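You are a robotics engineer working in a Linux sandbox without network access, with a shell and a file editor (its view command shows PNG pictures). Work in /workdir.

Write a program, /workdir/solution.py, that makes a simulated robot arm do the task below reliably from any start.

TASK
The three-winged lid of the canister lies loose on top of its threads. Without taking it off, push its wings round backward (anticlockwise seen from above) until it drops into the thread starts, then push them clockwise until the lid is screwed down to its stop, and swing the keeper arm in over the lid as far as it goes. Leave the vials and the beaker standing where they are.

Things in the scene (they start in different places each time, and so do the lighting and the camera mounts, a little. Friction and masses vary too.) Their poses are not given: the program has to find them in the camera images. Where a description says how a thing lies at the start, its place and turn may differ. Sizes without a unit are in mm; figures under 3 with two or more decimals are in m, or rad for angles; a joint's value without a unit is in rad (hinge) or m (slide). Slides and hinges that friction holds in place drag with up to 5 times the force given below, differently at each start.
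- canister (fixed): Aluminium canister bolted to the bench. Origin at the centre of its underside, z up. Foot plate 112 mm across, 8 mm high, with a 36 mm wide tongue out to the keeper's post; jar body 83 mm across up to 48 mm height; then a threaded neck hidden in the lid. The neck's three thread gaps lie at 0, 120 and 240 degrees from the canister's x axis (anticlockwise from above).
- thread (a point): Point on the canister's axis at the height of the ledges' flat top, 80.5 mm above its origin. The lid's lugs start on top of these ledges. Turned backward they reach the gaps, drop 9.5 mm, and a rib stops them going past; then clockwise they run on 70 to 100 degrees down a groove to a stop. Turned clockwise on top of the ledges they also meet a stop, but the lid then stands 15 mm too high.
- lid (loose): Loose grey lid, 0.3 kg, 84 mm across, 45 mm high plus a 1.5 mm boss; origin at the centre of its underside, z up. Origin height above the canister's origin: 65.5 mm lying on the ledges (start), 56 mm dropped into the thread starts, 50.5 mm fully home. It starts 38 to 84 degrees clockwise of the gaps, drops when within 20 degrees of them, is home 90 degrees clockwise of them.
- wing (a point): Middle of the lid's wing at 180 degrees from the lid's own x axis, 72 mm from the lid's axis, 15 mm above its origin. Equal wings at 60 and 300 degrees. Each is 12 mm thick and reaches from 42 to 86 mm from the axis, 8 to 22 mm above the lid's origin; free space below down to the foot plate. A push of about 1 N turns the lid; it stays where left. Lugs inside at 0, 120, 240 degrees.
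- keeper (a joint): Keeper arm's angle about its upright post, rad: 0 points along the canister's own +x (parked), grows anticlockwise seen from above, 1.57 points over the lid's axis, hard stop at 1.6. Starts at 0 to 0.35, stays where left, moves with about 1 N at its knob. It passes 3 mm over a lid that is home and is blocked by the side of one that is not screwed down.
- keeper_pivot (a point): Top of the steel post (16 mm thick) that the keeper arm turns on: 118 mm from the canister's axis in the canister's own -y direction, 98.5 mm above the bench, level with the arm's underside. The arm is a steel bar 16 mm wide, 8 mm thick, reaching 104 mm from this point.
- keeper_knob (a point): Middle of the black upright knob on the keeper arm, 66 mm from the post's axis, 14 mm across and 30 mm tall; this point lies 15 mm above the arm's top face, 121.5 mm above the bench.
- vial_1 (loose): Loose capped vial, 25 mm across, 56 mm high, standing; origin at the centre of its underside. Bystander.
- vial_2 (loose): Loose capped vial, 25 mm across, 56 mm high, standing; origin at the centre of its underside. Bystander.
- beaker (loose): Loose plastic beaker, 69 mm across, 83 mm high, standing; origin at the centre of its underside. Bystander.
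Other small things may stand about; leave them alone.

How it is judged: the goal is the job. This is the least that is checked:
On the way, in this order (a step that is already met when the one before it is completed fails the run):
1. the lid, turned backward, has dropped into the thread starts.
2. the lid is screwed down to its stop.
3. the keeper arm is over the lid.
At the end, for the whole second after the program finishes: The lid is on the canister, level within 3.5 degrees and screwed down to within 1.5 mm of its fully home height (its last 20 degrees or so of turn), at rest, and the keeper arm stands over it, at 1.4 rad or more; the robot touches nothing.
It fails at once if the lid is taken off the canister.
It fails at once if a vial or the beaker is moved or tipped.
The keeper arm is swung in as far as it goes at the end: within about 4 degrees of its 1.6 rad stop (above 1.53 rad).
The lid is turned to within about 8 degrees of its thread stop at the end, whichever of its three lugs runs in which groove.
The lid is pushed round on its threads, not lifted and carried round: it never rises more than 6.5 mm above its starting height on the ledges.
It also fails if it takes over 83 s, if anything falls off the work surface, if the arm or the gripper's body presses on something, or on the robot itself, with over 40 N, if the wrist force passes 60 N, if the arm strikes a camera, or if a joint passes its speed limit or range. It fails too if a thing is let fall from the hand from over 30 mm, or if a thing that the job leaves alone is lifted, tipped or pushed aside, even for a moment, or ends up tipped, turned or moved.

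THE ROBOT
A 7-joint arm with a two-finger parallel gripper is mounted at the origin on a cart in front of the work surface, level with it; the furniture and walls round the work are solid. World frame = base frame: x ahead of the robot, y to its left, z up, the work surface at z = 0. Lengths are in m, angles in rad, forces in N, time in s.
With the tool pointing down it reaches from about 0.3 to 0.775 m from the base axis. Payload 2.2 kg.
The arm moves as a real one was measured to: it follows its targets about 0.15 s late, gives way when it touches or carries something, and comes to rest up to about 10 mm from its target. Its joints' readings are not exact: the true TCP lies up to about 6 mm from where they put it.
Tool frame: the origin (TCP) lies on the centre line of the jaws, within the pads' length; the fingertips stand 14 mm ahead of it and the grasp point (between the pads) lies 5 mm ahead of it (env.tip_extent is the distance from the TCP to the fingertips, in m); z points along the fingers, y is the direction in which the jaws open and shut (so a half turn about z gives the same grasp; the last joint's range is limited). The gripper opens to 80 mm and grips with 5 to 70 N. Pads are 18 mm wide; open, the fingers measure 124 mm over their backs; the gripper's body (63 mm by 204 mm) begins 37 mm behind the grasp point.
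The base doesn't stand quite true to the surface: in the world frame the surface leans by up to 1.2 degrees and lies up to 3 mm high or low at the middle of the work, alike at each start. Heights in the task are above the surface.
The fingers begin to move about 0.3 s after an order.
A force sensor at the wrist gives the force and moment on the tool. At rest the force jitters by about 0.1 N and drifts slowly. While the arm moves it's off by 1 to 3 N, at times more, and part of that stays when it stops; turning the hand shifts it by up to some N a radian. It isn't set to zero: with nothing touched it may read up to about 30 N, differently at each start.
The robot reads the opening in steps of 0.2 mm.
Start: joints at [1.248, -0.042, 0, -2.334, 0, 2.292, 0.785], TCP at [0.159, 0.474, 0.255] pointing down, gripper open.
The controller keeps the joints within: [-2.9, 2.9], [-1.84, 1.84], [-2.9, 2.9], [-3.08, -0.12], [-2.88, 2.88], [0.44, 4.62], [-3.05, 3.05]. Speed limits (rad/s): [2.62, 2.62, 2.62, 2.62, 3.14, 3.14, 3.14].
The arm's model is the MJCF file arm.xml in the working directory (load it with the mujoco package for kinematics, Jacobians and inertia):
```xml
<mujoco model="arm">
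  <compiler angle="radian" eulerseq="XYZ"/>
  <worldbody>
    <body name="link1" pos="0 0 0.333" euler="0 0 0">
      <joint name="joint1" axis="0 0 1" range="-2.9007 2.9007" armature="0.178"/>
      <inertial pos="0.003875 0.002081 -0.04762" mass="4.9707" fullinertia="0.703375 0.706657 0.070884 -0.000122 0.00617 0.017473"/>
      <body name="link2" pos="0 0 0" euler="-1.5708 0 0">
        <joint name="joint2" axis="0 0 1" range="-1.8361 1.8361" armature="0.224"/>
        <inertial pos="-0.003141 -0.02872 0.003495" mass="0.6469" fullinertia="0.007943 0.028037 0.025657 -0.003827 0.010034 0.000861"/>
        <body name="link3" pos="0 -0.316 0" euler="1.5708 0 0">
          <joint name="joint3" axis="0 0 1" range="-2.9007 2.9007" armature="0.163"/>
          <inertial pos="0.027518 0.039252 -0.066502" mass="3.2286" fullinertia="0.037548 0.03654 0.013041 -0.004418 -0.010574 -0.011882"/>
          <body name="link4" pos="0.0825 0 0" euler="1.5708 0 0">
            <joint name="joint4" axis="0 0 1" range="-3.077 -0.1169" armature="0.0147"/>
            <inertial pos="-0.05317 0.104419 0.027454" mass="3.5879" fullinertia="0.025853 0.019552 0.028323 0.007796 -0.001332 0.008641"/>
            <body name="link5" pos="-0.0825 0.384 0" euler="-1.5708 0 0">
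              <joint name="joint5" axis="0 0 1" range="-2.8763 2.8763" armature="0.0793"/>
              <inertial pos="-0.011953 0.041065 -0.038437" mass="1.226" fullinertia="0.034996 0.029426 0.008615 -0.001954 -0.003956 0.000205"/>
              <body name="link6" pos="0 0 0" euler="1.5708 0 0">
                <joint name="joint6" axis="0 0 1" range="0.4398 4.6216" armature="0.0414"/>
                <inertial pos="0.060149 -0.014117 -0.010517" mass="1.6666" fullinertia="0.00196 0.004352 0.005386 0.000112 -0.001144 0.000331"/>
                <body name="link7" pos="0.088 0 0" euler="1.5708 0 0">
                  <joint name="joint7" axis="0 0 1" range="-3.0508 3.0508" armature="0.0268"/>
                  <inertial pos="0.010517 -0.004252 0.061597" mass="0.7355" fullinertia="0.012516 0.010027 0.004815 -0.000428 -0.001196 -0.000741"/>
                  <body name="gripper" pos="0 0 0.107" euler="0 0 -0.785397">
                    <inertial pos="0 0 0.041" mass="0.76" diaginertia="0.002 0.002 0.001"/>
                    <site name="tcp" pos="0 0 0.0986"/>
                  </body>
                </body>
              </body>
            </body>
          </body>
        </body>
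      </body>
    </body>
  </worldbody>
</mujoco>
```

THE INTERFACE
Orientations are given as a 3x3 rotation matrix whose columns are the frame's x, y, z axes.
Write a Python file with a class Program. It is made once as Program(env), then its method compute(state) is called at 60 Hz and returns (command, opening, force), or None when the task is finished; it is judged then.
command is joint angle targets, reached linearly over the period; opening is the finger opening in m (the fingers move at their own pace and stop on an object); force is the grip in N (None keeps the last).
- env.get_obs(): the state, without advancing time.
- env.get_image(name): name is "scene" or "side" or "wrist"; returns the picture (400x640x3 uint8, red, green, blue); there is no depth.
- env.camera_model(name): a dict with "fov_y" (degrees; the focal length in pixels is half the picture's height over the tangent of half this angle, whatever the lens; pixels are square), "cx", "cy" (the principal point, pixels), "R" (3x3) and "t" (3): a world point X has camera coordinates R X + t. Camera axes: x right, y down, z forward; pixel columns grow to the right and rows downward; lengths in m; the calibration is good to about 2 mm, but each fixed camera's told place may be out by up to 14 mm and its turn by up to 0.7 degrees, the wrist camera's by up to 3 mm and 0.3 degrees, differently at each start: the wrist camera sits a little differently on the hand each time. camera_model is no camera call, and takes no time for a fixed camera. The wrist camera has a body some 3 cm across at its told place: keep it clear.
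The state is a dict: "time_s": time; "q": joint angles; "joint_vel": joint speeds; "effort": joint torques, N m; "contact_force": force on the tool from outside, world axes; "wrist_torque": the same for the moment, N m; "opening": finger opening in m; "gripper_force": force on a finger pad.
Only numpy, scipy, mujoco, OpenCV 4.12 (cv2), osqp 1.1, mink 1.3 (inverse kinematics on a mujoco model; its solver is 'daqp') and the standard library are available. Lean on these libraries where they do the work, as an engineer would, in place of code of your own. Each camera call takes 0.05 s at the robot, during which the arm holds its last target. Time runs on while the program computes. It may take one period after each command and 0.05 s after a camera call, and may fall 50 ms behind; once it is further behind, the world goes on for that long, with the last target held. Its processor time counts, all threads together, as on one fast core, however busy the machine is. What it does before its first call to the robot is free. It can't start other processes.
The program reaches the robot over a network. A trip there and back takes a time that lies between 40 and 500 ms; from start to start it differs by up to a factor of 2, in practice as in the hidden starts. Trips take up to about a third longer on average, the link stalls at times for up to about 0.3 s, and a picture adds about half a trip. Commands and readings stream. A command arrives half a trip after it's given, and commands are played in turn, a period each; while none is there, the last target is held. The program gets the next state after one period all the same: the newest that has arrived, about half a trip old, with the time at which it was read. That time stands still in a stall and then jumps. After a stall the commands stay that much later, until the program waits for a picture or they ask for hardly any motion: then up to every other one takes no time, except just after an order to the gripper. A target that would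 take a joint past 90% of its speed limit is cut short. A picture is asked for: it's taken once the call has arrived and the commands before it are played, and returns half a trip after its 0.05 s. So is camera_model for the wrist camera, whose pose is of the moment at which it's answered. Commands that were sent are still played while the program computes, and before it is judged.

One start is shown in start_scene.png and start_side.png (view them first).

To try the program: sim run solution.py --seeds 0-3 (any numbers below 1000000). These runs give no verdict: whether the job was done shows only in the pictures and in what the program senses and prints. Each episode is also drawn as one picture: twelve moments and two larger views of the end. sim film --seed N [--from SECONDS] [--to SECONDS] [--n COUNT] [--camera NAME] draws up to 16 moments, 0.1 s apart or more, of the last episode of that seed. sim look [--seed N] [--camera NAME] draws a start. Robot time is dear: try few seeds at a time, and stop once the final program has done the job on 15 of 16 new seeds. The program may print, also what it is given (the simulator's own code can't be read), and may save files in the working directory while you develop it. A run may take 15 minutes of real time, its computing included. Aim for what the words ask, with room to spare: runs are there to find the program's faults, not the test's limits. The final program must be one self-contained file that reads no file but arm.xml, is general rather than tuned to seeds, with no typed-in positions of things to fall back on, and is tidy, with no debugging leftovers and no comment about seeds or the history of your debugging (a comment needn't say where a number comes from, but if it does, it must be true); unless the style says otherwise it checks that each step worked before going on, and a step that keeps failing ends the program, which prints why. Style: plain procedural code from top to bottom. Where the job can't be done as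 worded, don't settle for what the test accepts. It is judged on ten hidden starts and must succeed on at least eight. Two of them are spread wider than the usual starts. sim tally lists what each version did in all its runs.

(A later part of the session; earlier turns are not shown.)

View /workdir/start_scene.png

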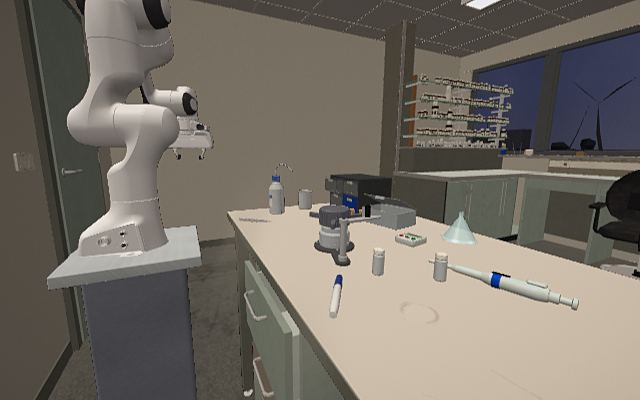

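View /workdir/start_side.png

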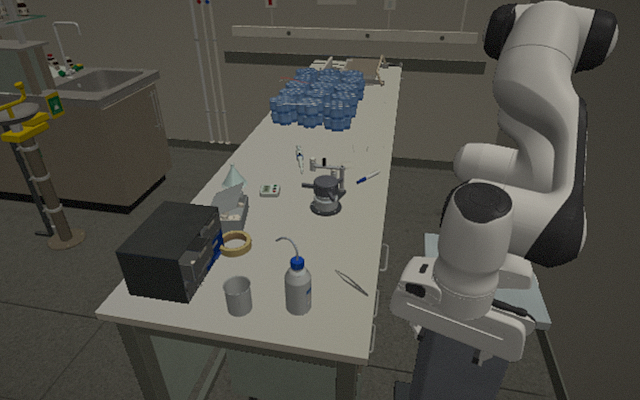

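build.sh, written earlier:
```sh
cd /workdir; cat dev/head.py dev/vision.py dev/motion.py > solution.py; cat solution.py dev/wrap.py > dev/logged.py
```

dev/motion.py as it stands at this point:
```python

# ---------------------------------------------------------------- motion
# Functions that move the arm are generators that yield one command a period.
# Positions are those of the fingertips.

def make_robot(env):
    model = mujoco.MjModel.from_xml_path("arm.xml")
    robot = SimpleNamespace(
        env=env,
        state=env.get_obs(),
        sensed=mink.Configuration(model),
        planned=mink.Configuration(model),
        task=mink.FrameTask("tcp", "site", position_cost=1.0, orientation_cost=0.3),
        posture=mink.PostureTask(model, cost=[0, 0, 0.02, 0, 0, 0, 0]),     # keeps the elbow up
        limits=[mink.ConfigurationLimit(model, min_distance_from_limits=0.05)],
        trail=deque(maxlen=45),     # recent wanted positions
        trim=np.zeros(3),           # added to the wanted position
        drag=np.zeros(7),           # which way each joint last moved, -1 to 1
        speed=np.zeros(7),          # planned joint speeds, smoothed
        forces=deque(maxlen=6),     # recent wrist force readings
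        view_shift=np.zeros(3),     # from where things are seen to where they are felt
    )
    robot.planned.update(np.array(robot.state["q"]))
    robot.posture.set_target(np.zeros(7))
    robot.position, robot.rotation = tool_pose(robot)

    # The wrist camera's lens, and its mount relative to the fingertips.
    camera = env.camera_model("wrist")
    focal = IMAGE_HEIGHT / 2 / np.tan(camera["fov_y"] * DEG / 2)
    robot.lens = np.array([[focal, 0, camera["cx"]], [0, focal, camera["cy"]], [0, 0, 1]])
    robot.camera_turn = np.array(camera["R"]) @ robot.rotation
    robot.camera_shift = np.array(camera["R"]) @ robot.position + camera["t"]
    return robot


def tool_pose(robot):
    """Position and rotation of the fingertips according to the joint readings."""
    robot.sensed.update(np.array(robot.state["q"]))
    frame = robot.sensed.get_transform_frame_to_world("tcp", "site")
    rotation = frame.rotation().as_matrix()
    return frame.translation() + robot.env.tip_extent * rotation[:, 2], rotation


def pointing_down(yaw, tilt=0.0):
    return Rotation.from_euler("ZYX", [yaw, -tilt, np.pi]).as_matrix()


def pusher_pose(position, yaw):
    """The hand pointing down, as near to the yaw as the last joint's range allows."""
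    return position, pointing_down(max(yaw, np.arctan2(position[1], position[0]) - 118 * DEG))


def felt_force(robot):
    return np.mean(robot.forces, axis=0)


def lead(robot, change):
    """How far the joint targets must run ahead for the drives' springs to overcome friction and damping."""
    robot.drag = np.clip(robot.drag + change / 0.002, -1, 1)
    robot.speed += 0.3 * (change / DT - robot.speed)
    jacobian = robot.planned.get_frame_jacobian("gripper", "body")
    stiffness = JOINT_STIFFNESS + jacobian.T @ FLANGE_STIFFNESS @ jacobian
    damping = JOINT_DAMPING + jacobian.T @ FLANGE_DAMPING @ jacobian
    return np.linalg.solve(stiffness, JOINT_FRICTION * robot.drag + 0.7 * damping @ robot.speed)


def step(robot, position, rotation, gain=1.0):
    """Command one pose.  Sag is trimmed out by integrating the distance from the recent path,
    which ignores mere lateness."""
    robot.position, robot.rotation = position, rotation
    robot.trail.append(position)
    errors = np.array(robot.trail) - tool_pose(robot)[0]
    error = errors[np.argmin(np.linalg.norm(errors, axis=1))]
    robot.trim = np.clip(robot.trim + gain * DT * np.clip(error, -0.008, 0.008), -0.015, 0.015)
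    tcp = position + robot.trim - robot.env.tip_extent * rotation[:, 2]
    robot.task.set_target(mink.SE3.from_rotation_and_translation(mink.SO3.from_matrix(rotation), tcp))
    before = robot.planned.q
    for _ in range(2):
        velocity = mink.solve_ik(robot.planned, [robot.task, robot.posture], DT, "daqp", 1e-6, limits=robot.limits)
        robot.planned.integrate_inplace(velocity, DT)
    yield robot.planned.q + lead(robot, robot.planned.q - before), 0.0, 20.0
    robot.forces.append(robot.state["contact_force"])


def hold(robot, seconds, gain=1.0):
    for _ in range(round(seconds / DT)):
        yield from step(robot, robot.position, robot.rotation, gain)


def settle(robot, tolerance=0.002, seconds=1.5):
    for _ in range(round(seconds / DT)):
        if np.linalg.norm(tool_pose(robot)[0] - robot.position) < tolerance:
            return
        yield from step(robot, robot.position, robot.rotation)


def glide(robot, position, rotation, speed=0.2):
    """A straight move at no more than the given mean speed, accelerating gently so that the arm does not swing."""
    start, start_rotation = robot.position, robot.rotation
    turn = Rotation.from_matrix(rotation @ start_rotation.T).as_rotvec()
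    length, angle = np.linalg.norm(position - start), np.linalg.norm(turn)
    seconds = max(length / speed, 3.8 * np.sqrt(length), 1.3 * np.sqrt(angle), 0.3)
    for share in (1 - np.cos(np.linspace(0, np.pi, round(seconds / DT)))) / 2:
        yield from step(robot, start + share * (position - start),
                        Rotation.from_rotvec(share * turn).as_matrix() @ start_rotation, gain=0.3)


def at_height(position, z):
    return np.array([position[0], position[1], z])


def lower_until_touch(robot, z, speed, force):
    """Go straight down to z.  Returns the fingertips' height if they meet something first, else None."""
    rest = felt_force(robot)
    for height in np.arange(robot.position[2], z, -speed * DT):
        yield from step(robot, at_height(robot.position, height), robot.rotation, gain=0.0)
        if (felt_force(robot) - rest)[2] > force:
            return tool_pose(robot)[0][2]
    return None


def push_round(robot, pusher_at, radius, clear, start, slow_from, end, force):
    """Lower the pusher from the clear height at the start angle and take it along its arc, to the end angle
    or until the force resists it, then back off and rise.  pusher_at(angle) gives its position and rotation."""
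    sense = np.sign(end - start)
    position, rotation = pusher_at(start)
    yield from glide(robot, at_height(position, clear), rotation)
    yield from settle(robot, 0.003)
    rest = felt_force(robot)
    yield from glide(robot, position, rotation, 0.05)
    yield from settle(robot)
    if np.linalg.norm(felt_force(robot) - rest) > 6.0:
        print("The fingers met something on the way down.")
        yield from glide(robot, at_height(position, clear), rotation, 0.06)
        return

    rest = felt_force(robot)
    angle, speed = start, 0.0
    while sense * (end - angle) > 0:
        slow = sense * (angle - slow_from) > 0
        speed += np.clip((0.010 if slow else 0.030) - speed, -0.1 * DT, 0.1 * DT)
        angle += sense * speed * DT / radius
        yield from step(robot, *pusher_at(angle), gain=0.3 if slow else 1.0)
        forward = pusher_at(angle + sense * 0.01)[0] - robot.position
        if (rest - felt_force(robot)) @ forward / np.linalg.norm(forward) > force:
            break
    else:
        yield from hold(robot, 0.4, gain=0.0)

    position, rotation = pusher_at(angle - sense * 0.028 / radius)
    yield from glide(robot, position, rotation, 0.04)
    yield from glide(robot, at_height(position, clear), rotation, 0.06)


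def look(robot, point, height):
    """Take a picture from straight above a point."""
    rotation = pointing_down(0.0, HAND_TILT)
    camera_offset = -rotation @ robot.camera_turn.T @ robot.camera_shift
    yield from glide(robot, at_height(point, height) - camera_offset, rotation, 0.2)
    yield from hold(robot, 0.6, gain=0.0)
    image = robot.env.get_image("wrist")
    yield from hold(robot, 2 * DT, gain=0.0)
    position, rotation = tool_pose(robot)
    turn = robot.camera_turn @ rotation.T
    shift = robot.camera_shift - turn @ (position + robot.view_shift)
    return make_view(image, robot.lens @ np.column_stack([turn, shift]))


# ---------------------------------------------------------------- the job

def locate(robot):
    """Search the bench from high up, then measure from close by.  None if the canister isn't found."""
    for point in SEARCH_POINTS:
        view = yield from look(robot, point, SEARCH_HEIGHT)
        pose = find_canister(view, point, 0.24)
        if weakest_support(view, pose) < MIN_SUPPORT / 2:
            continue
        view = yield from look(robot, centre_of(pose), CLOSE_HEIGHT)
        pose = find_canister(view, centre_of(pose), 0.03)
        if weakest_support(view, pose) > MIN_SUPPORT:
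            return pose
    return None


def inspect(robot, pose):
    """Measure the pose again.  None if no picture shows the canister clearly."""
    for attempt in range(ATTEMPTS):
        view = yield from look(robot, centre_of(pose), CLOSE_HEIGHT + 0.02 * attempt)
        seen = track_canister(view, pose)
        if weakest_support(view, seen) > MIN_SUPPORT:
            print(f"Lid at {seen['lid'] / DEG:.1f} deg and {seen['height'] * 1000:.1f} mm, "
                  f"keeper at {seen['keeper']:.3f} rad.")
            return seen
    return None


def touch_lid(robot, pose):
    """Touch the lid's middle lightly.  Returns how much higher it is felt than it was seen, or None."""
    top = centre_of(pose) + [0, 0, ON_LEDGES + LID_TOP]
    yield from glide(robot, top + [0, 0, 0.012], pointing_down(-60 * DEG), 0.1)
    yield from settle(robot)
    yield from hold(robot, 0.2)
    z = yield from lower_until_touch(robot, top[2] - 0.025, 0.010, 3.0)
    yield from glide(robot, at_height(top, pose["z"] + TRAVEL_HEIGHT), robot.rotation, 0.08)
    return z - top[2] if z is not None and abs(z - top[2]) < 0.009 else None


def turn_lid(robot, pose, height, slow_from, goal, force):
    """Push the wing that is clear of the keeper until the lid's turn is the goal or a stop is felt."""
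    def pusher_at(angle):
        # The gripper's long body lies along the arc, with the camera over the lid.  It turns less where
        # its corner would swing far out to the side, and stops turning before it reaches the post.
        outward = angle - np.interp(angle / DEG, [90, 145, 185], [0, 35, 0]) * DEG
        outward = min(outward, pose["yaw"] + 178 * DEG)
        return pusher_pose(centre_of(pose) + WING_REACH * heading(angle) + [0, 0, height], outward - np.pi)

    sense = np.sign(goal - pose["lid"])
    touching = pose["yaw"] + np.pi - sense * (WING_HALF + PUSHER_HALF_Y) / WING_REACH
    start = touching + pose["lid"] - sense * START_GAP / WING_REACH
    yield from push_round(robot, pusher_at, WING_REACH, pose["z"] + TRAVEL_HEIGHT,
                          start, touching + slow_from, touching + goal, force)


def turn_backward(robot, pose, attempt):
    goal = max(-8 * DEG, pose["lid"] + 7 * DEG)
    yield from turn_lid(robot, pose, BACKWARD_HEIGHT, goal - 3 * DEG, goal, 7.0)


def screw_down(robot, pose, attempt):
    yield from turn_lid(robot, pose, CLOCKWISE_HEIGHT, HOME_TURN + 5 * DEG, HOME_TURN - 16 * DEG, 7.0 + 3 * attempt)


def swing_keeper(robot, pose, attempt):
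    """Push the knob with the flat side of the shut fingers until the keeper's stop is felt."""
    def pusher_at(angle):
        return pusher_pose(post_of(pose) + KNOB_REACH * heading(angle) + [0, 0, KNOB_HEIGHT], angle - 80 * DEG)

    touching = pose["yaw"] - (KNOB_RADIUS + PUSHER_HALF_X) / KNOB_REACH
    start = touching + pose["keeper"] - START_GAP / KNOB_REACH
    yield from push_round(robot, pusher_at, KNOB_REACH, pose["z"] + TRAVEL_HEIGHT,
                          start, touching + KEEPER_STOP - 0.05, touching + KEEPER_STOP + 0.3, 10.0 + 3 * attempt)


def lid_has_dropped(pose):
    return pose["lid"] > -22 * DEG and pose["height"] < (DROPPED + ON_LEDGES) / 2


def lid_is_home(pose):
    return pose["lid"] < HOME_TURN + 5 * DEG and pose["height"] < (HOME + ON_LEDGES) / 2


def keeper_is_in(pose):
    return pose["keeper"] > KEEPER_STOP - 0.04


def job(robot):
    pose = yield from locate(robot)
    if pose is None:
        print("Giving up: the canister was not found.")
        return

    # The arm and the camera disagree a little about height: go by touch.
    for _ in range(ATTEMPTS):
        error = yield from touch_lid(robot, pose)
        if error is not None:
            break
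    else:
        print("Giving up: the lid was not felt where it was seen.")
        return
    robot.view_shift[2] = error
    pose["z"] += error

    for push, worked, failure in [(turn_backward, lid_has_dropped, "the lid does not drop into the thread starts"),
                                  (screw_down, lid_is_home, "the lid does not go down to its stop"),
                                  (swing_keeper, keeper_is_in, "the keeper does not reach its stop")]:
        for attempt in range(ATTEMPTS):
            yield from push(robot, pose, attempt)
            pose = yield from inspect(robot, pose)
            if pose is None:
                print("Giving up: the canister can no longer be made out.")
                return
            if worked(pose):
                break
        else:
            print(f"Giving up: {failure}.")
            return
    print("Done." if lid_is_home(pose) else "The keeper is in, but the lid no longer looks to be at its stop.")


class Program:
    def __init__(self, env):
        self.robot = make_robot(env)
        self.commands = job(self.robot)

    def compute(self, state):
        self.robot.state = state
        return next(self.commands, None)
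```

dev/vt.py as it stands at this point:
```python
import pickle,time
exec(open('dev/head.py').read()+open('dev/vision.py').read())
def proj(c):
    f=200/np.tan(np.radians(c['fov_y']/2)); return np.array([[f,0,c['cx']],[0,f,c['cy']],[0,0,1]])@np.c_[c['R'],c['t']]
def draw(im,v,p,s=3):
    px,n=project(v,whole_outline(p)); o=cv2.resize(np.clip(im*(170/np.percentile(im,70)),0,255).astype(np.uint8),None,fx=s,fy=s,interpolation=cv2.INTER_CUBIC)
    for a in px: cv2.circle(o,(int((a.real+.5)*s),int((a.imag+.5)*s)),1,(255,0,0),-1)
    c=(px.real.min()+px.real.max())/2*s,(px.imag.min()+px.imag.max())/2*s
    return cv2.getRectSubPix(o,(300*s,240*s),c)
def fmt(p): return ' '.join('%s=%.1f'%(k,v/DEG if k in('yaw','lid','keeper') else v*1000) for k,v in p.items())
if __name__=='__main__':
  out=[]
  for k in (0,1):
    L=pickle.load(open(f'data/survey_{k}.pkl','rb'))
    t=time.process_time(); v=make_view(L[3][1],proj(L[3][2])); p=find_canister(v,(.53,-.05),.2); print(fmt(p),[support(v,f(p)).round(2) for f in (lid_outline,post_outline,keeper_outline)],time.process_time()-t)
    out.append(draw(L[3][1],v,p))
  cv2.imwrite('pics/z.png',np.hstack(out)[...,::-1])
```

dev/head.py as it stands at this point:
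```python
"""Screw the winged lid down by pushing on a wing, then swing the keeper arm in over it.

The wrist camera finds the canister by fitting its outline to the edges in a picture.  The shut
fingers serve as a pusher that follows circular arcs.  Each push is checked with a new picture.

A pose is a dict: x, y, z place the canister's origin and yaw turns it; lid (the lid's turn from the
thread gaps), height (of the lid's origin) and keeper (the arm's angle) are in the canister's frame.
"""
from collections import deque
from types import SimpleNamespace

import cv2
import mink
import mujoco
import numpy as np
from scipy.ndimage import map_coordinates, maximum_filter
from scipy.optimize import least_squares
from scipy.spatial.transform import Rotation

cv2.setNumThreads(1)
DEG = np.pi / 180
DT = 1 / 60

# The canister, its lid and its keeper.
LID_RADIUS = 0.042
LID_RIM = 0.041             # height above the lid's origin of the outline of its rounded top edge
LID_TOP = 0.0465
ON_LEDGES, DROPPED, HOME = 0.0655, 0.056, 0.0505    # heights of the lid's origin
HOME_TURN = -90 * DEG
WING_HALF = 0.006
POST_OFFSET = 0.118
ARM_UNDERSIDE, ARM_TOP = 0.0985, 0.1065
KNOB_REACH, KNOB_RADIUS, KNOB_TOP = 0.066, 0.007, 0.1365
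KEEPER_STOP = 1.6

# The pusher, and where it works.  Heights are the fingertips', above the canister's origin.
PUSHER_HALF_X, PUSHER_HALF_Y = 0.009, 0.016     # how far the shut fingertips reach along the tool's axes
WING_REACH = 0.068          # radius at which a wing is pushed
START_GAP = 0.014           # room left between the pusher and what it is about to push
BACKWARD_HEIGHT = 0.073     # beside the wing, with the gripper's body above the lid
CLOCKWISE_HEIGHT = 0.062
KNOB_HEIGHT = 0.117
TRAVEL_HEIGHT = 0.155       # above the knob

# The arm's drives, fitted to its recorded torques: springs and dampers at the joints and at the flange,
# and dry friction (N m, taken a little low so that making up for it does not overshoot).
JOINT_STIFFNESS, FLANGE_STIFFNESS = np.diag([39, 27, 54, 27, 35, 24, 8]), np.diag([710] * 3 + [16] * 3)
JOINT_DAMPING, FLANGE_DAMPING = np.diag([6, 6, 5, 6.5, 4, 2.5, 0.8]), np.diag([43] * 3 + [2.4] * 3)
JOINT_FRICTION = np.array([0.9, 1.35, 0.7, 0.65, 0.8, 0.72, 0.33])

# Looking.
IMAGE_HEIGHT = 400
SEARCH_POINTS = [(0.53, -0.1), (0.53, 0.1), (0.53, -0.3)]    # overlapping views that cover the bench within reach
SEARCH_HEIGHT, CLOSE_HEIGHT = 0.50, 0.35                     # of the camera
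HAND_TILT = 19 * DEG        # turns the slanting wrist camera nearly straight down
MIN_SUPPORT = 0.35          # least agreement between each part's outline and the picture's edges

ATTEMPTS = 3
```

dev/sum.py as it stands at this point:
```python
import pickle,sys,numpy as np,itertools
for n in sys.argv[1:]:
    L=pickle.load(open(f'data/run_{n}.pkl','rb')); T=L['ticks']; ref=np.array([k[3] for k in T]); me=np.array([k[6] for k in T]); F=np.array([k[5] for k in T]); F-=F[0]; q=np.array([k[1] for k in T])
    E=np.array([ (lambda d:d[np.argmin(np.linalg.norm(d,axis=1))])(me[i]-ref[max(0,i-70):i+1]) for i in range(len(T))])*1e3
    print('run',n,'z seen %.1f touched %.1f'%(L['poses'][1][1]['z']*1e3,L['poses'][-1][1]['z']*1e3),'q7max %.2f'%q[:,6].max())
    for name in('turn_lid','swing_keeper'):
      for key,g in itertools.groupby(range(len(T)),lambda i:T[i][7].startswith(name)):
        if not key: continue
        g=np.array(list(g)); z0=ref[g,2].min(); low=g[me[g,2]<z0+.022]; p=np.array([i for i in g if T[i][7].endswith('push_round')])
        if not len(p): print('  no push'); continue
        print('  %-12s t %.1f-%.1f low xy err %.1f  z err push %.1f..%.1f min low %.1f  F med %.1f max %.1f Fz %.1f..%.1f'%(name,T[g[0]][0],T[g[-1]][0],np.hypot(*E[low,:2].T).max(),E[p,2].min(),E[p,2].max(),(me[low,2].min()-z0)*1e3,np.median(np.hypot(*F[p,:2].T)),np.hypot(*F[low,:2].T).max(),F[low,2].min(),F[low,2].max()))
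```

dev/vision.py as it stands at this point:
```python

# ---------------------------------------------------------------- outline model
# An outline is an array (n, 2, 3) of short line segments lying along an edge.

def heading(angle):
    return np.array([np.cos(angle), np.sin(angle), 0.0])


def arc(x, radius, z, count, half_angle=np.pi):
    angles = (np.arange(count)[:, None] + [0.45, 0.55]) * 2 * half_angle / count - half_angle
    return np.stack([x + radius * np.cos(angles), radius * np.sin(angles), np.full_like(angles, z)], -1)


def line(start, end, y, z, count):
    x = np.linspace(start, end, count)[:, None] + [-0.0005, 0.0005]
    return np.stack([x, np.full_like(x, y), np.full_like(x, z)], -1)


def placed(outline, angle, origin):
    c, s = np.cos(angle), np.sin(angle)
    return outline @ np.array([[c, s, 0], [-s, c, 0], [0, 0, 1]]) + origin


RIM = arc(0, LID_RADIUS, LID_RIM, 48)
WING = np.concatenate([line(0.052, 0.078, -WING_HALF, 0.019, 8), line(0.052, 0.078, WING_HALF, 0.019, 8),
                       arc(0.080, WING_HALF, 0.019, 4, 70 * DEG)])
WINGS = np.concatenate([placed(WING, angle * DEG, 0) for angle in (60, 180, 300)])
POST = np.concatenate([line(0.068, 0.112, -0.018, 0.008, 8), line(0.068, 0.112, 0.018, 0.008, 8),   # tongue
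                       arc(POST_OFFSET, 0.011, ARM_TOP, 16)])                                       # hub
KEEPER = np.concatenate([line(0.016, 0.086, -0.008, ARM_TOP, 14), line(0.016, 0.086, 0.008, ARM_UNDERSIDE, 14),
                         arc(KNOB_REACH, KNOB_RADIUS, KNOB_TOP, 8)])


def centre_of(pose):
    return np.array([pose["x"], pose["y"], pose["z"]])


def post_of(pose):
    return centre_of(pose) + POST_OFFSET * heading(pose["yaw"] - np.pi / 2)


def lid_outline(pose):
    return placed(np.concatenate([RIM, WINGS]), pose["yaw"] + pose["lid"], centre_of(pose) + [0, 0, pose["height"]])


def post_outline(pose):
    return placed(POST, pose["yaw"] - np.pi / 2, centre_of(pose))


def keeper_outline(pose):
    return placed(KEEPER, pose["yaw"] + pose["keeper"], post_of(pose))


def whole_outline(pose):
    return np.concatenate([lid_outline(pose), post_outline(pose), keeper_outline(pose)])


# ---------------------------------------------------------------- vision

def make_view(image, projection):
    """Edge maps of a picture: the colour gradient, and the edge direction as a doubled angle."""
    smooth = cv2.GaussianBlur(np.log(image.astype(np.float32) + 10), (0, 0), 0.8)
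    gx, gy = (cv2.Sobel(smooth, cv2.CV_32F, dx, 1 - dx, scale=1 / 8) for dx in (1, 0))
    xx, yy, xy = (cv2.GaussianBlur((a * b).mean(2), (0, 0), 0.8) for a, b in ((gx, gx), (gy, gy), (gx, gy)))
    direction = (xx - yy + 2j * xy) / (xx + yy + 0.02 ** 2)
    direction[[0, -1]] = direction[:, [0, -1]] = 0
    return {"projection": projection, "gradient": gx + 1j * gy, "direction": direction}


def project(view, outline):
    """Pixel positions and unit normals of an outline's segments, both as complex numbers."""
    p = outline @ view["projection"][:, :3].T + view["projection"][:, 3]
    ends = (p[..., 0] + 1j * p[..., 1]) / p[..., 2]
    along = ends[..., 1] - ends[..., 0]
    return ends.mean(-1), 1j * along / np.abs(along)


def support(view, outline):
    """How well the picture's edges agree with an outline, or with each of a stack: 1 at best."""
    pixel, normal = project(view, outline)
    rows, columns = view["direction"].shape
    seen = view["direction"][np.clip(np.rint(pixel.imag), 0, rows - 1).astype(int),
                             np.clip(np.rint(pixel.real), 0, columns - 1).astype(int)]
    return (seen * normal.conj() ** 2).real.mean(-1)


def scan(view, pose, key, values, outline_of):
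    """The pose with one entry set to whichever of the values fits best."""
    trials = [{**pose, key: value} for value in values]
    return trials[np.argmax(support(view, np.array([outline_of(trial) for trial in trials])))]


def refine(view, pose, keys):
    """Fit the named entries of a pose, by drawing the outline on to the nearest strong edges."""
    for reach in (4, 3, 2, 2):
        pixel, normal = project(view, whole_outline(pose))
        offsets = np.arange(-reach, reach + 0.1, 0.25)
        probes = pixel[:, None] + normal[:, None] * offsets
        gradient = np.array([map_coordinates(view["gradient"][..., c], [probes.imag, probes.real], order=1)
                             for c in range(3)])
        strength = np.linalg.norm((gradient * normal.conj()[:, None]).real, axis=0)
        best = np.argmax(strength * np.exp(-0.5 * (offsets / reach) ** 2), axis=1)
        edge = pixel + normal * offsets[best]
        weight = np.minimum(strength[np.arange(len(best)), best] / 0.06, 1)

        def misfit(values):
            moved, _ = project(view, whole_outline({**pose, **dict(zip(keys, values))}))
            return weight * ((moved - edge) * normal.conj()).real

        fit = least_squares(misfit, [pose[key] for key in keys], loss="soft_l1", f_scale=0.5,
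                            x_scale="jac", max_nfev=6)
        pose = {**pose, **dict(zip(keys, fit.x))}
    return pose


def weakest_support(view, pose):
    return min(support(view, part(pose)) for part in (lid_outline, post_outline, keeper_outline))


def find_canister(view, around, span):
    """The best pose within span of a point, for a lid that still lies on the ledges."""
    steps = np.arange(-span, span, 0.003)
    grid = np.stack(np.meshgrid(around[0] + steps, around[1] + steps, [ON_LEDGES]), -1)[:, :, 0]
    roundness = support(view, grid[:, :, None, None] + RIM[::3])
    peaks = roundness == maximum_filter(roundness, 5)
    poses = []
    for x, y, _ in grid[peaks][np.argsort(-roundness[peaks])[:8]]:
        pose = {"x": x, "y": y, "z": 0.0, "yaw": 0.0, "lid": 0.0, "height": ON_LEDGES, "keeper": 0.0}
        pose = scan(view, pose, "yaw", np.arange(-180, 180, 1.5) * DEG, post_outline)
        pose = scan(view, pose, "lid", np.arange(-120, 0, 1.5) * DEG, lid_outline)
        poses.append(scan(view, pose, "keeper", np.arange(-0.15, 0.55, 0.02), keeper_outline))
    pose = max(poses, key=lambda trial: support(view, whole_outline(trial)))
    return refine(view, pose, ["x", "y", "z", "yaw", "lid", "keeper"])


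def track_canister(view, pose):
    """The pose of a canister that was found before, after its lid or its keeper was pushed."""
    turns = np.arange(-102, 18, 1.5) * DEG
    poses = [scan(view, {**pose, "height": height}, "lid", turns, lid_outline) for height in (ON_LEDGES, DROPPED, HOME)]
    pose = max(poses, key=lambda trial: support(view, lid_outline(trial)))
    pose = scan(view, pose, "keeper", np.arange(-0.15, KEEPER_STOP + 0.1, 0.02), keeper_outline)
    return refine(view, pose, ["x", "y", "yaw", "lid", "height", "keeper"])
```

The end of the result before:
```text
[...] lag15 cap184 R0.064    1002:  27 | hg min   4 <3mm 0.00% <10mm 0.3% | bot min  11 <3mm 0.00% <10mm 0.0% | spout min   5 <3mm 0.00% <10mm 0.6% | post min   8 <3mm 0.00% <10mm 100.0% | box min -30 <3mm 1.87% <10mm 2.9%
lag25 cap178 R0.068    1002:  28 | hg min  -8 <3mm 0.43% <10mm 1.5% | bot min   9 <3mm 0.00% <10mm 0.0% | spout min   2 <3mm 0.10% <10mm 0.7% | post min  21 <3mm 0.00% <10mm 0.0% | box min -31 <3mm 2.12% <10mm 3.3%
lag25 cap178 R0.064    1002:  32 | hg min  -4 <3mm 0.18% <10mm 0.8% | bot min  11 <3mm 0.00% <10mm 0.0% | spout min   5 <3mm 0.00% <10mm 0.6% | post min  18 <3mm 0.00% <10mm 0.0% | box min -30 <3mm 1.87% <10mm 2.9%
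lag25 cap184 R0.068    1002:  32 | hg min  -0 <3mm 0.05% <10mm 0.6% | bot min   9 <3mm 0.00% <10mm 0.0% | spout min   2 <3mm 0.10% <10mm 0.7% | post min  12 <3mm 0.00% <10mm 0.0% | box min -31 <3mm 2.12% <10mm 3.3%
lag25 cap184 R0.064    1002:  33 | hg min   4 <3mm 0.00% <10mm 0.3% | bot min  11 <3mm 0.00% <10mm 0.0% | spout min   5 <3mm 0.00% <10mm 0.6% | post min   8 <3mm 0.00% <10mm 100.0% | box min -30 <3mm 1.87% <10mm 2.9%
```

```bash
cd /workdir; python - <<'E'
s=open('dev/motion.py').read()
a=s.index("    def pusher_at(angle):\n        # The gripper's long"); b=s.index("        return pusher_pose(centre_of(pose) + WING")
s=s[:a]+'''    # The gripper's long body lies along the arc, with the camera over the lid.  Tall things stand at the
    # sides of the bench, so where the body lies slantwise it is skewed to draw in its corner on the side
    # that the canister is nearer to.  It stops turning before it reaches the post.
    skew = np.interp(pose["y"], [-0.15, 0.0], [15, -35]) * DEG

    def pusher_at(angle):
        outward = angle + np.interp(angle / DEG, [90, 145, 185], [0, skew, 0])
        outward = min(outward, pose["yaw"] + 182 * DEG)
'''+s[b:]
open('dev/motion.py','w').write(s)
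s=open('dev/head.py').read().replace("BACKWARD_HEIGHT = 0.073","BACKWARD_HEIGHT = 0.070"); open('dev/head.py','w').write(s)
E
sed -i "s/T\[i\]\[7\].startswith(name)/name in T[i][7]/" dev/sum.py
sh dev/build.sh; for s in 1002 1008 6; do sim run dev/logged.py --seeds $s | grep -v -e 't=' -e drawn; done; python dev/sum.py 11 12 13; sim tally | tail -1
```

```text
seed 1002: ran (49.02 s, 0.27 s of it while the program computed)
  peaks (forces smoothed over 0.04 s; joint_speed as a share of its limit): {'wrist_N': 12.6, 'joint_speed': 0.56}
  printed:
    Lid at -5.4 deg and 56.8 mm, keeper at 0.301 rad.
    Lid at -88.7 deg and 52.7 mm, keeper at 0.299 rad.
    Lid at -88.8 deg and 53.0 mm, keeper at 1.588 rad.
    Done.
    log 11
1 run
seed 1008: ran (48.85 s, 0.33 s of it while the program computed)
  peaks (forces smoothed over 0.04 s; joint_speed as a share of its limit): {'wrist_N': 12.41, 'joint_speed': 0.53}
  printed:
    Lid at -6.0 deg and 56.9 mm, keeper at 0.096 rad.
    Lid at -88.5 deg and 52.6 mm, keeper at 0.099 rad.
    Lid at -88.7 deg and 52.9 mm, keeper at 1.595 rad.
    Done.
    log 12
1 run
seed 6: ran (54.69 s, 0.55 s of it while the program computed)
  peaks (forces smoothed over 0.04 s; joint_speed as a share of its limit): {'wrist_N': 12.58, 'joint_speed': 0.57}
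  printed:
    Lid at -5.2 deg and 55.8 mm, keeper at 0.247 rad.
    Lid at -88.4 deg and 52.5 mm, keeper at 0.246 rad.
    Lid at -88.5 deg and 53.1 mm, keeper at 1.592 rad.
    Done.
    log 13
1 run
run 11 z seen 0.2 touched 0.2 q7max 2.47
  turn_lid     t 11.4-20.6 low xy err 2.6  z err push -1.5..0.3 min low -1.5  F med 0.7 max 1.8 Fz -1.0..0.9
  turn_lid     t 22.7-33.8 low xy err 4.8  z err push -0.9..1.1 min low -1.4  F med 1.0 max 10.4 Fz -0.6..2.3
  swing_keeper t 36.0-45.3 low xy err 3.6  z err push -1.8..1.2 min low -3.0  F med 3.4 max 12.2 Fz -1.7..1.8
run 12 z seen 2.3 touched 2.3 q7max 2.00
  turn_lid     t 11.1-19.9 low xy err 3.0  z err push -1.7..0.8 min low -1.7  F med 0.9 max 1.5 Fz -0.9..1.3
  turn_lid     t 21.8-33.1 low xy err 5.1  z err push -1.6..1.0 min low -1.6  F med 0.6 max 10.3 Fz -0.8..1.9
  swing_keeper t 35.1-45.1 low xy err 4.0  z err push -1.8..1.5 min low -3.1  F med 3.5 max 12.9 Fz -1.8..2.5
run 13 z seen -11.9 touched 0.5 q7max 2.34
  turn_lid     t 17.1-26.1 low xy err 2.6  z err push -1.0..0.4 min low -1.0  F med 0.6 max 1.1 Fz -0.6..0.9
  turn_lid     t 28.2-39.3 low xy err 4.6  z err push -1.0..1.2 min low -1.3  F med 0.5 max 9.3 Fz -0.8..1.9
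  swing_keeper t 41.5-51.0 low xy err 4.2  z err push -1.8..1.0 min low -3.5  F med 2.7 max 12.8 Fz -3.1..1.4
The program as it stands hasn't run.
```

```bash
cd /workdir; sim tally | tail -3; cat > dev/v6.py <<'E'
import sys; sys.path.insert(0,'dev')
from vt import *
L=pickle.load(open('data/run_13.pkl','rb')); out=[]
for i,p in L['poses'][:4]:
    im,P=L['views'][i]; v=make_view(im,P); print(i,fmt(p),[support(v,f(p)).round(2) for f in (lid_outline,post_outline,keeper_outline)]); out.append(draw(im,v,p,2))
cv2.imwrite('pics/z.png',np.vstack([np.hstack(out[:2]),np.hstack(out[2:])])[...,::-1])
E
python dev/v6.py
```

View /workdir/pics/z.png

```text
version 9, dev/logged.py: 2 runs, on seeds 1002,1008; peak wrist force 13 N, highest fall 2 mm, largest shift of a thing to be left alone 4 mm
version 10, dev/logged.py: 3 runs, on seeds 6,1002,1008; peak wrist force 13 N, highest fall 1 mm, largest shift of a thing to be left alone 0 mm
The program as it stands hasn't run.
0 x=545.8 y=-250.5 z=6.1 yaw=74.5 lid=-30.6 height=65.5 keeper=-2.5 [np.float64(0.74), np.float64(0.27), np.float64(-0.01)]
1 x=694.9 y=35.1 z=-11.9 yaw=146.3 lid=-84.7 height=65.5 keeper=6.7 [np.float64(0.35), np.float64(0.11), np.float64(-0.01)]
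2 x=542.7 y=-252.8 z=3.0 yaw=-8.3 lid=-68.2 height=65.5 keeper=14.5 [np.float64(0.78), np.float64(0.75), np.float64(0.7)]
3 x=546.3 y=-247.2 z=0.5 yaw=-7.8 lid=-68.1 height=65.5 keeper=13.5 [np.float64(0.92), np.float64(0.77), np.float64(0.77)]
```

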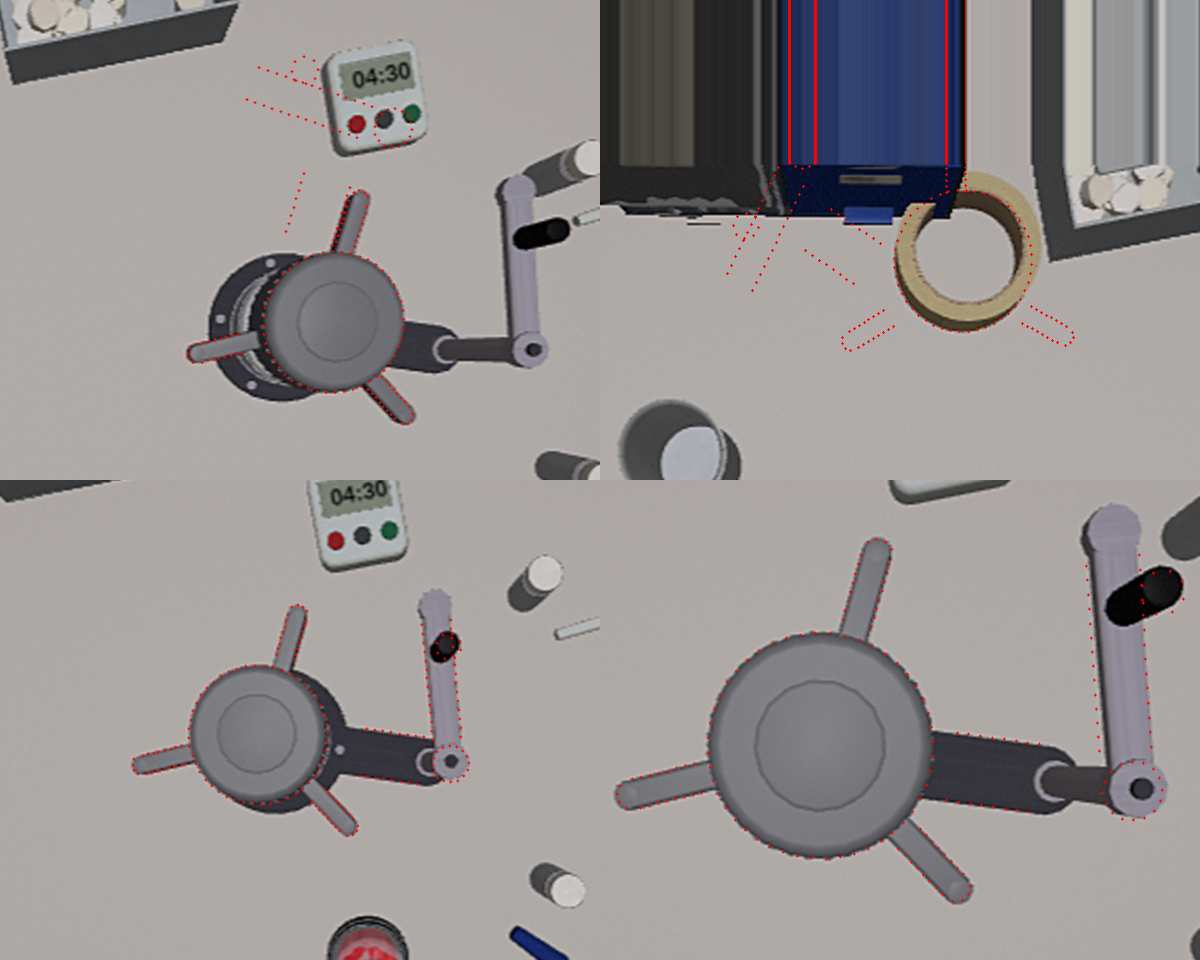

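```bash
cd /workdir; cp dev/vision.py dev/vision_old.py; python - <<'E'
s=open('dev/vision.py').read()
s=s.replace("def refine(view, pose, keys):","def refine(view, pose, keys, outline_of=whole_outline):")
s=s.replace("project(view, whole_outline(pose))","project(view, outline_of(pose))").replace("project(view, whole_outline({","project(view, outline_of({")
a=s.index("    poses = []\n"); b=s.index("def track_canister")
s=s[:a]+'''    turns = np.arange(-120, 0, 1.5) * DEG
    blank = {"z": 0.0, "yaw": 0.0, "height": ON_LEDGES}
    lids = [scan(view, {**blank, "x": x, "y": y}, "lid", turns, lid_outline)
            for x, y, _ in grid[peaks][np.argsort(-roundness[peaks])[:8]]]
    pose = refine(view, best(view, lids, lid_outline), ["x", "y", "z", "lid"], lid_outline)

    yaws = np.arange(-180, 180, 1.5) * DEG
    poses = [scan(view, {**pose, "keeper": keeper}, "yaw", yaws, post_and_keeper_outline)
             for keeper in np.arange(-0.1, 0.5, 0.05)]
    pose = scan(view, best(view, poses, post_and_keeper_outline), "lid", turns, lid_outline)
    return refine(view, pose, ["x", "y", "z", "yaw", "lid", "keeper"])


'''+s[b:]
s=s.replace('''def whole_outline(pose):
    return np.concatenate([lid_outline(pose), post_outline(pose), keeper_outline(pose)])''','''def post_and_keeper_outline(pose):
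    return np.concatenate([post_outline(pose), keeper_outline(pose)])


def whole_outline(pose):
    return np.concatenate([lid_outline(pose), post_and_keeper_outline(pose)])''')
a=s.index("def scan"); b=s.index("def refine")
s=s[:a]+'''def best(view, poses, outline_of):
    return poses[np.argmax(support(view, np.array([outline_of(pose) for pose in poses])))]


def scan(view, pose, key, values, outline_of):
    """The pose with one entry set to whichever of the values fits best."""
    return best(view, [{**pose, key: value} for value in values], outline_of)


'''+s[b:]
s=s.replace("    pose = max(poses, key=lambda trial: support(view, lid_outline(trial)))\n","    pose = best(view, poses, lid_outline)\n")
s=s.replace("        best = np.argmax(strength","        peak = np.argmax(strength").replace("offsets[best]","offsets[peak]").replace("np.arange(len(best)), best]","np.arange(len(peak)), peak]")
open('dev/vision.py','w').write(s)
s=open('dev/motion.py').read()
s=s.replace("if weakest_support(view, pose) < MIN_SUPPORT / 2:","if support(view, lid_outline(pose)) < MIN_SUPPORT:")
open('dev/motion.py','w').write(s)
E
sh dev/build.sh; cat > dev/vt2.py <<'E'
import pickle,time,sys
exec(open('dev/head.py').read()+open(sys.argv[1]).read()); rng=np.random.default_rng(0)
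bad=[0,0];n=0;tm=0;sup=[]
for r in range(14):
    L=pickle.load(open(f'data/run_{r}.pkl','rb')); k=3 if r==13 else 1; T=L['poses'][k][1]
    for trial in range(5):
        n+=1
        for j,i in enumerate((0,k)):
            im,P=L['views'][i]; d=np.r_[rng.uniform(-.003,.003,2),rng.uniform(-.008,.008)]; P=P.copy(); P[:,3]-=P[:,:3]@d
            t=time.process_time(); v=make_view(im,P); p=find_canister(v,(.53,-.1),.24) if j==0 else find_canister(v,centre_of(T)+rng.uniform(-.008,.008,3),.03); tm=max(tm,time.process_time()-t)
            e=[np.hypot(p['x']-T['x']-d[0],p['y']-T['y']-d[1])*1e3]+[abs(p[q]-T[q])/DEG for q in('yaw','lid','keeper')]
            if e[0]>(14,1.5)[j] or max(e[1:])>(4,1.5)[j]: bad[j]+=1; print(r,j,np.round(e,1),round(weakest_support(v,p),2))
            sup.append(weakest_support(v,p))
print(bad,n,tm,min(sup))
E
python dev/vt2.py dev/vision_old.py | tail -8; echo; python dev/vt2.py dev/vision.py
```

```text
4 0 [ 3.8 81.6 38.2  7.2] -0.0
5 1 [1.000e-01 1.292e+02 9.200e+00 1.250e+01] 0.05
[1, 1] 70 0.3158291 -0.0002283007482554281

[0, 0] 70 0.4838523079999959 0.5246351435883927
```

```bash
cd /workdir; for r in 2000-2003 2004-2007; do sim run solution.py --seeds $r | grep -v -e drawn -e printed; sim tally | tail -1; done
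```

```text
seed 2000: ran (47.17 s, 0.33 s of it while the program computed)
  peaks (forces smoothed over 0.04 s; joint_speed as a share of its limit): {'wrist_N': 13.75, 'joint_speed': 0.54}
    Lid at -7.0 deg and 56.2 mm, keeper at 0.129 rad.
    Lid at -88.5 deg and 52.1 mm, keeper at 0.121 rad.
    Lid at -88.6 deg and 52.5 mm, keeper at 1.597 rad.
    Done.
seed 2001: ran (50.18 s, 0.4 s of it while the program computed)
  peaks (forces smoothed over 0.04 s; joint_speed as a share of its limit): {'wrist_N': 12.24, 'joint_speed': 0.56}
    Lid at -7.6 deg and 55.9 mm, keeper at 0.011 rad.
    Lid at -88.4 deg and 51.9 mm, keeper at 0.009 rad.
    Lid at -88.6 deg and 52.8 mm, keeper at 1.596 rad.
    Done.
seed 2002: ran (48.08 s, 0.29 s of it while the program computed)
  peaks (forces smoothed over 0.04 s; joint_speed as a share of its limit): {'wrist_N': 13.51, 'joint_speed': 0.48}
    Lid at -9.2 deg and 56.1 mm, keeper at 0.316 rad.
    Lid at -88.6 deg and 51.9 mm, keeper at 0.316 rad.
    Lid at -88.7 deg and 52.5 mm, keeper at 1.596 rad.
    Done.
seed 2003: ran (47.22 s, 0.41 s of it while the program computed)
  peaks (forces smoothed over 0.04 s; joint_speed as a share of its limit): {'wrist_N': 12.93, 'joint_speed': 0.46}
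    Lid at -7.6 deg and 57.7 mm, keeper at 0.096 rad.
    Lid at -88.5 deg and 52.7 mm, keeper at 0.097 rad.
    Lid at -88.7 deg and 53.1 mm, keeper at 1.598 rad.
    Done.
4 run
version 11, solution.py as it stands: 4 runs, on seeds 2000-2003; peak wrist force 14 N, highest fall 0 mm, largest shift of a thing to be left alone 0 mm
seed 2004: ran (47.02 s, 0.42 s of it while the program computed)
  peaks (forces smoothed over 0.04 s; joint_speed as a share of its limit): {'wrist_N': 12.45, 'joint_speed': 0.44}
    Lid at -6.3 deg and 56.6 mm, keeper at 0.075 rad.
    Lid at -88.3 deg and 52.3 mm, keeper at 0.071 rad.
    Lid at -88.6 deg and 52.8 mm, keeper at 1.599 rad.
    Done.
seed 2005: ran (46.94 s, 0.38 s of it while the program computed)
  peaks (forces smoothed over 0.04 s; joint_speed as a share of its limit): {'wrist_N': 12.62, 'joint_speed': 0.46}
    Lid at -3.4 deg and 56.5 mm, keeper at 0.009 rad.
    Lid at -88.4 deg and 52.2 mm, keeper at 0.007 rad.
    Lid at -88.7 deg and 52.7 mm, keeper at 1.600 rad.
    Done.
seed 2006: ran (47.33 s, 0.35 s of it while the program computed)
  peaks (forces smoothed over 0.04 s; joint_speed as a share of its limit): {'wrist_N': 12.97, 'joint_speed': 0.49}
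    Lid at -8.3 deg and 56.1 mm, keeper at 0.338 rad.
    Lid at -88.6 deg and 52.7 mm, keeper at 0.340 rad.
    Lid at -88.7 deg and 53.1 mm, keeper at 1.597 rad.
    Done.
seed 2007: ran (47.63 s, 0.34 s of it while the program computed)
  peaks (forces smoothed over 0.04 s; joint_speed as a share of its limit): {'wrist_N': 12.41, 'joint_speed': 0.52}
    Lid at -4.1 deg and 56.6 mm, keeper at 0.242 rad.
    Lid at -88.7 deg and 52.4 mm, keeper at 0.240 rad.
    Lid at -88.9 deg and 53.4 mm, keeper at 1.592 rad.
    Done.
4 run
version 11, solution.py as it stands: 8 runs, on seeds 2000-2007; peak wrist force 14 N, highest fall 1 mm, largest shift of a thing to be left alone 0 mm
```

```bash
cd /workdir; for r in 2008-2011 2012-2015; do sim run solution.py --seeds $r | grep -v -e drawn -e printed; sim tally | tail -1; done; awk 'length>120' solution.py; grep -n -i -e seed -e 'open(' -e pickle solution.py; python - <<'E'
import cv2,glob,numpy as np
ims=[cv2.resize(cv2.imread(glob.glob(f'pics/film_*_{s}.png')[0])[675:,:600],(400,300),interpolation=cv2.INTER_AREA) for s in range(2000,2016)]
cv2.imwrite('pics/m.png',np.vstack([np.hstack(ims[i:i+4]) for i in range(0,16,4)]))
E
```

View /workdir/pics/m.png

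```text
seed 2008: ran (48.03 s, 0.34 s of it while the program computed)
  peaks (forces smoothed over 0.04 s; joint_speed as a share of its limit): {'wrist_N': 12.14, 'joint_speed': 0.62}
    Lid at -5.3 deg and 55.4 mm, keeper at 0.031 rad.
    Lid at -88.4 deg and 52.1 mm, keeper at 0.031 rad.
    Lid at -88.5 deg and 52.8 mm, keeper at 1.601 rad.
    Done.
seed 2009: ran (47.33 s, 0.32 s of it while the program computed)
  peaks (forces smoothed over 0.04 s; joint_speed as a share of its limit): {'wrist_N': 12.38, 'joint_speed': 0.48}
    Lid at -6.1 deg and 56.0 mm, keeper at 0.262 rad.
    Lid at -88.7 deg and 52.3 mm, keeper at 0.258 rad.
    Lid at -88.6 deg and 53.2 mm, keeper at 1.594 rad.
    Done.
seed 2010: ran (47.39 s, 0.38 s of it while the program computed)
  peaks (forces smoothed over 0.04 s; joint_speed as a share of its limit): {'wrist_N': 13.85, 'joint_speed': 0.52}
    Lid at -6.0 deg and 56.7 mm, keeper at 0.205 rad.
    Lid at -88.7 deg and 52.8 mm, keeper at 0.205 rad.
    Lid at -88.7 deg and 53.3 mm, keeper at 1.595 rad.
    Done.
seed 2011: ran (47.4 s, 0.4 s of it while the program computed)
  peaks (forces smoothed over 0.04 s; joint_speed as a share of its limit): {'wrist_N': 12.08, 'joint_speed': 0.6}
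    Lid at -4.6 deg and 56.4 mm, keeper at 0.032 rad.
    Lid at -88.5 deg and 52.2 mm, keeper at 0.026 rad.
    Lid at -88.6 deg and 53.6 mm, keeper at 1.590 rad.
    Done.
4 run
version 11, solution.py as it stands: 12 runs, on seeds 2000-2011; peak wrist force 14 N, highest fall 1 mm, largest shift of a thing to be left alone 0 mm
seed 2012: ran (48.23 s, 0.36 s of it while the program computed)
  peaks (forces smoothed over 0.04 s; joint_speed as a share of its limit): {'wrist_N': 13.12, 'joint_speed': 0.57}
    Lid at -6.2 deg and 56.2 mm, keeper at 0.042 rad.
    Lid at -88.4 deg and 52.0 mm, keeper at 0.036 rad.
    Lid at -88.6 deg and 52.9 mm, keeper at 1.595 rad.
    Done.
seed 2013: ran (47.76 s, 0.37 s of it while the program computed)
  peaks (forces smoothed over 0.04 s; joint_speed as a share of its limit): {'wrist_N': 12.41, 'joint_speed': 0.5}
    Lid at -4.4 deg and 56.6 mm, keeper at 0.310 rad.
    Lid at -88.4 deg and 52.5 mm, keeper at 0.309 rad.
    Lid at -88.6 deg and 52.8 mm, keeper at 1.593 rad.
    Done.
seed 2014: ran (46.61 s, 0.36 s of it while the program computed)
  peaks (forces smoothed over 0.04 s; joint_speed as a share of its limit): {'wrist_N': 14.06, 'joint_speed': 0.45}
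    Lid at -4.7 deg and 56.0 mm, keeper at 0.242 rad.
    Lid at -88.5 deg and 52.7 mm, keeper at 0.242 rad.
    Lid at -88.7 deg and 53.1 mm, keeper at 1.596 rad.
    Done.
seed 2015: ran (46.35 s, 0.38 s of it while the program computed)
  peaks (forces smoothed over 0.04 s; joint_speed as a share of its limit): {'wrist_N': 13.5, 'joint_speed': 0.46}
    Lid at -7.2 deg and 57.1 mm, keeper at 0.108 rad.
    Lid at -88.4 deg and 52.3 mm, keeper at 0.105 rad.
    Lid at -88.7 deg and 52.9 mm, keeper at 1.598 rad.
    Done.
4 run
version 11, solution.py as it stands: 16 runs, on seeds 2000-2015; peak wrist force 14 N, highest fall 1 mm, largest shift of a thing to be left alone 0 mm
```

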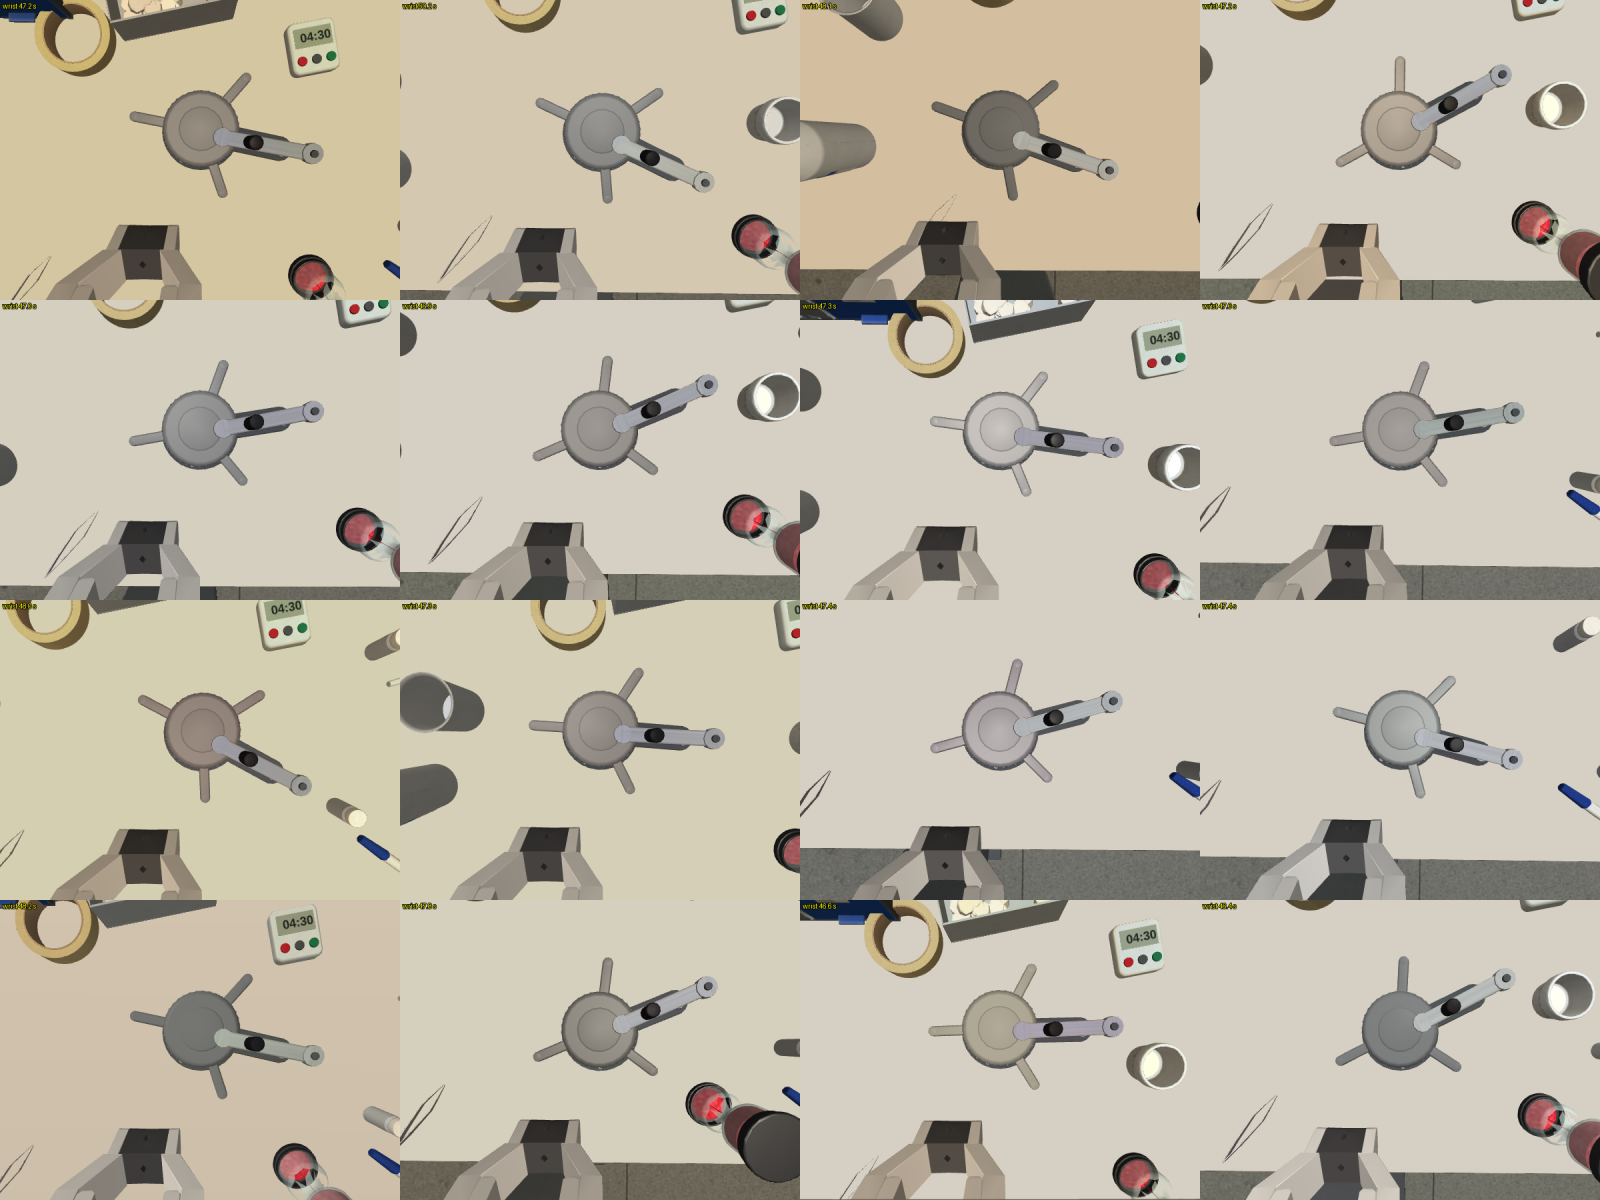

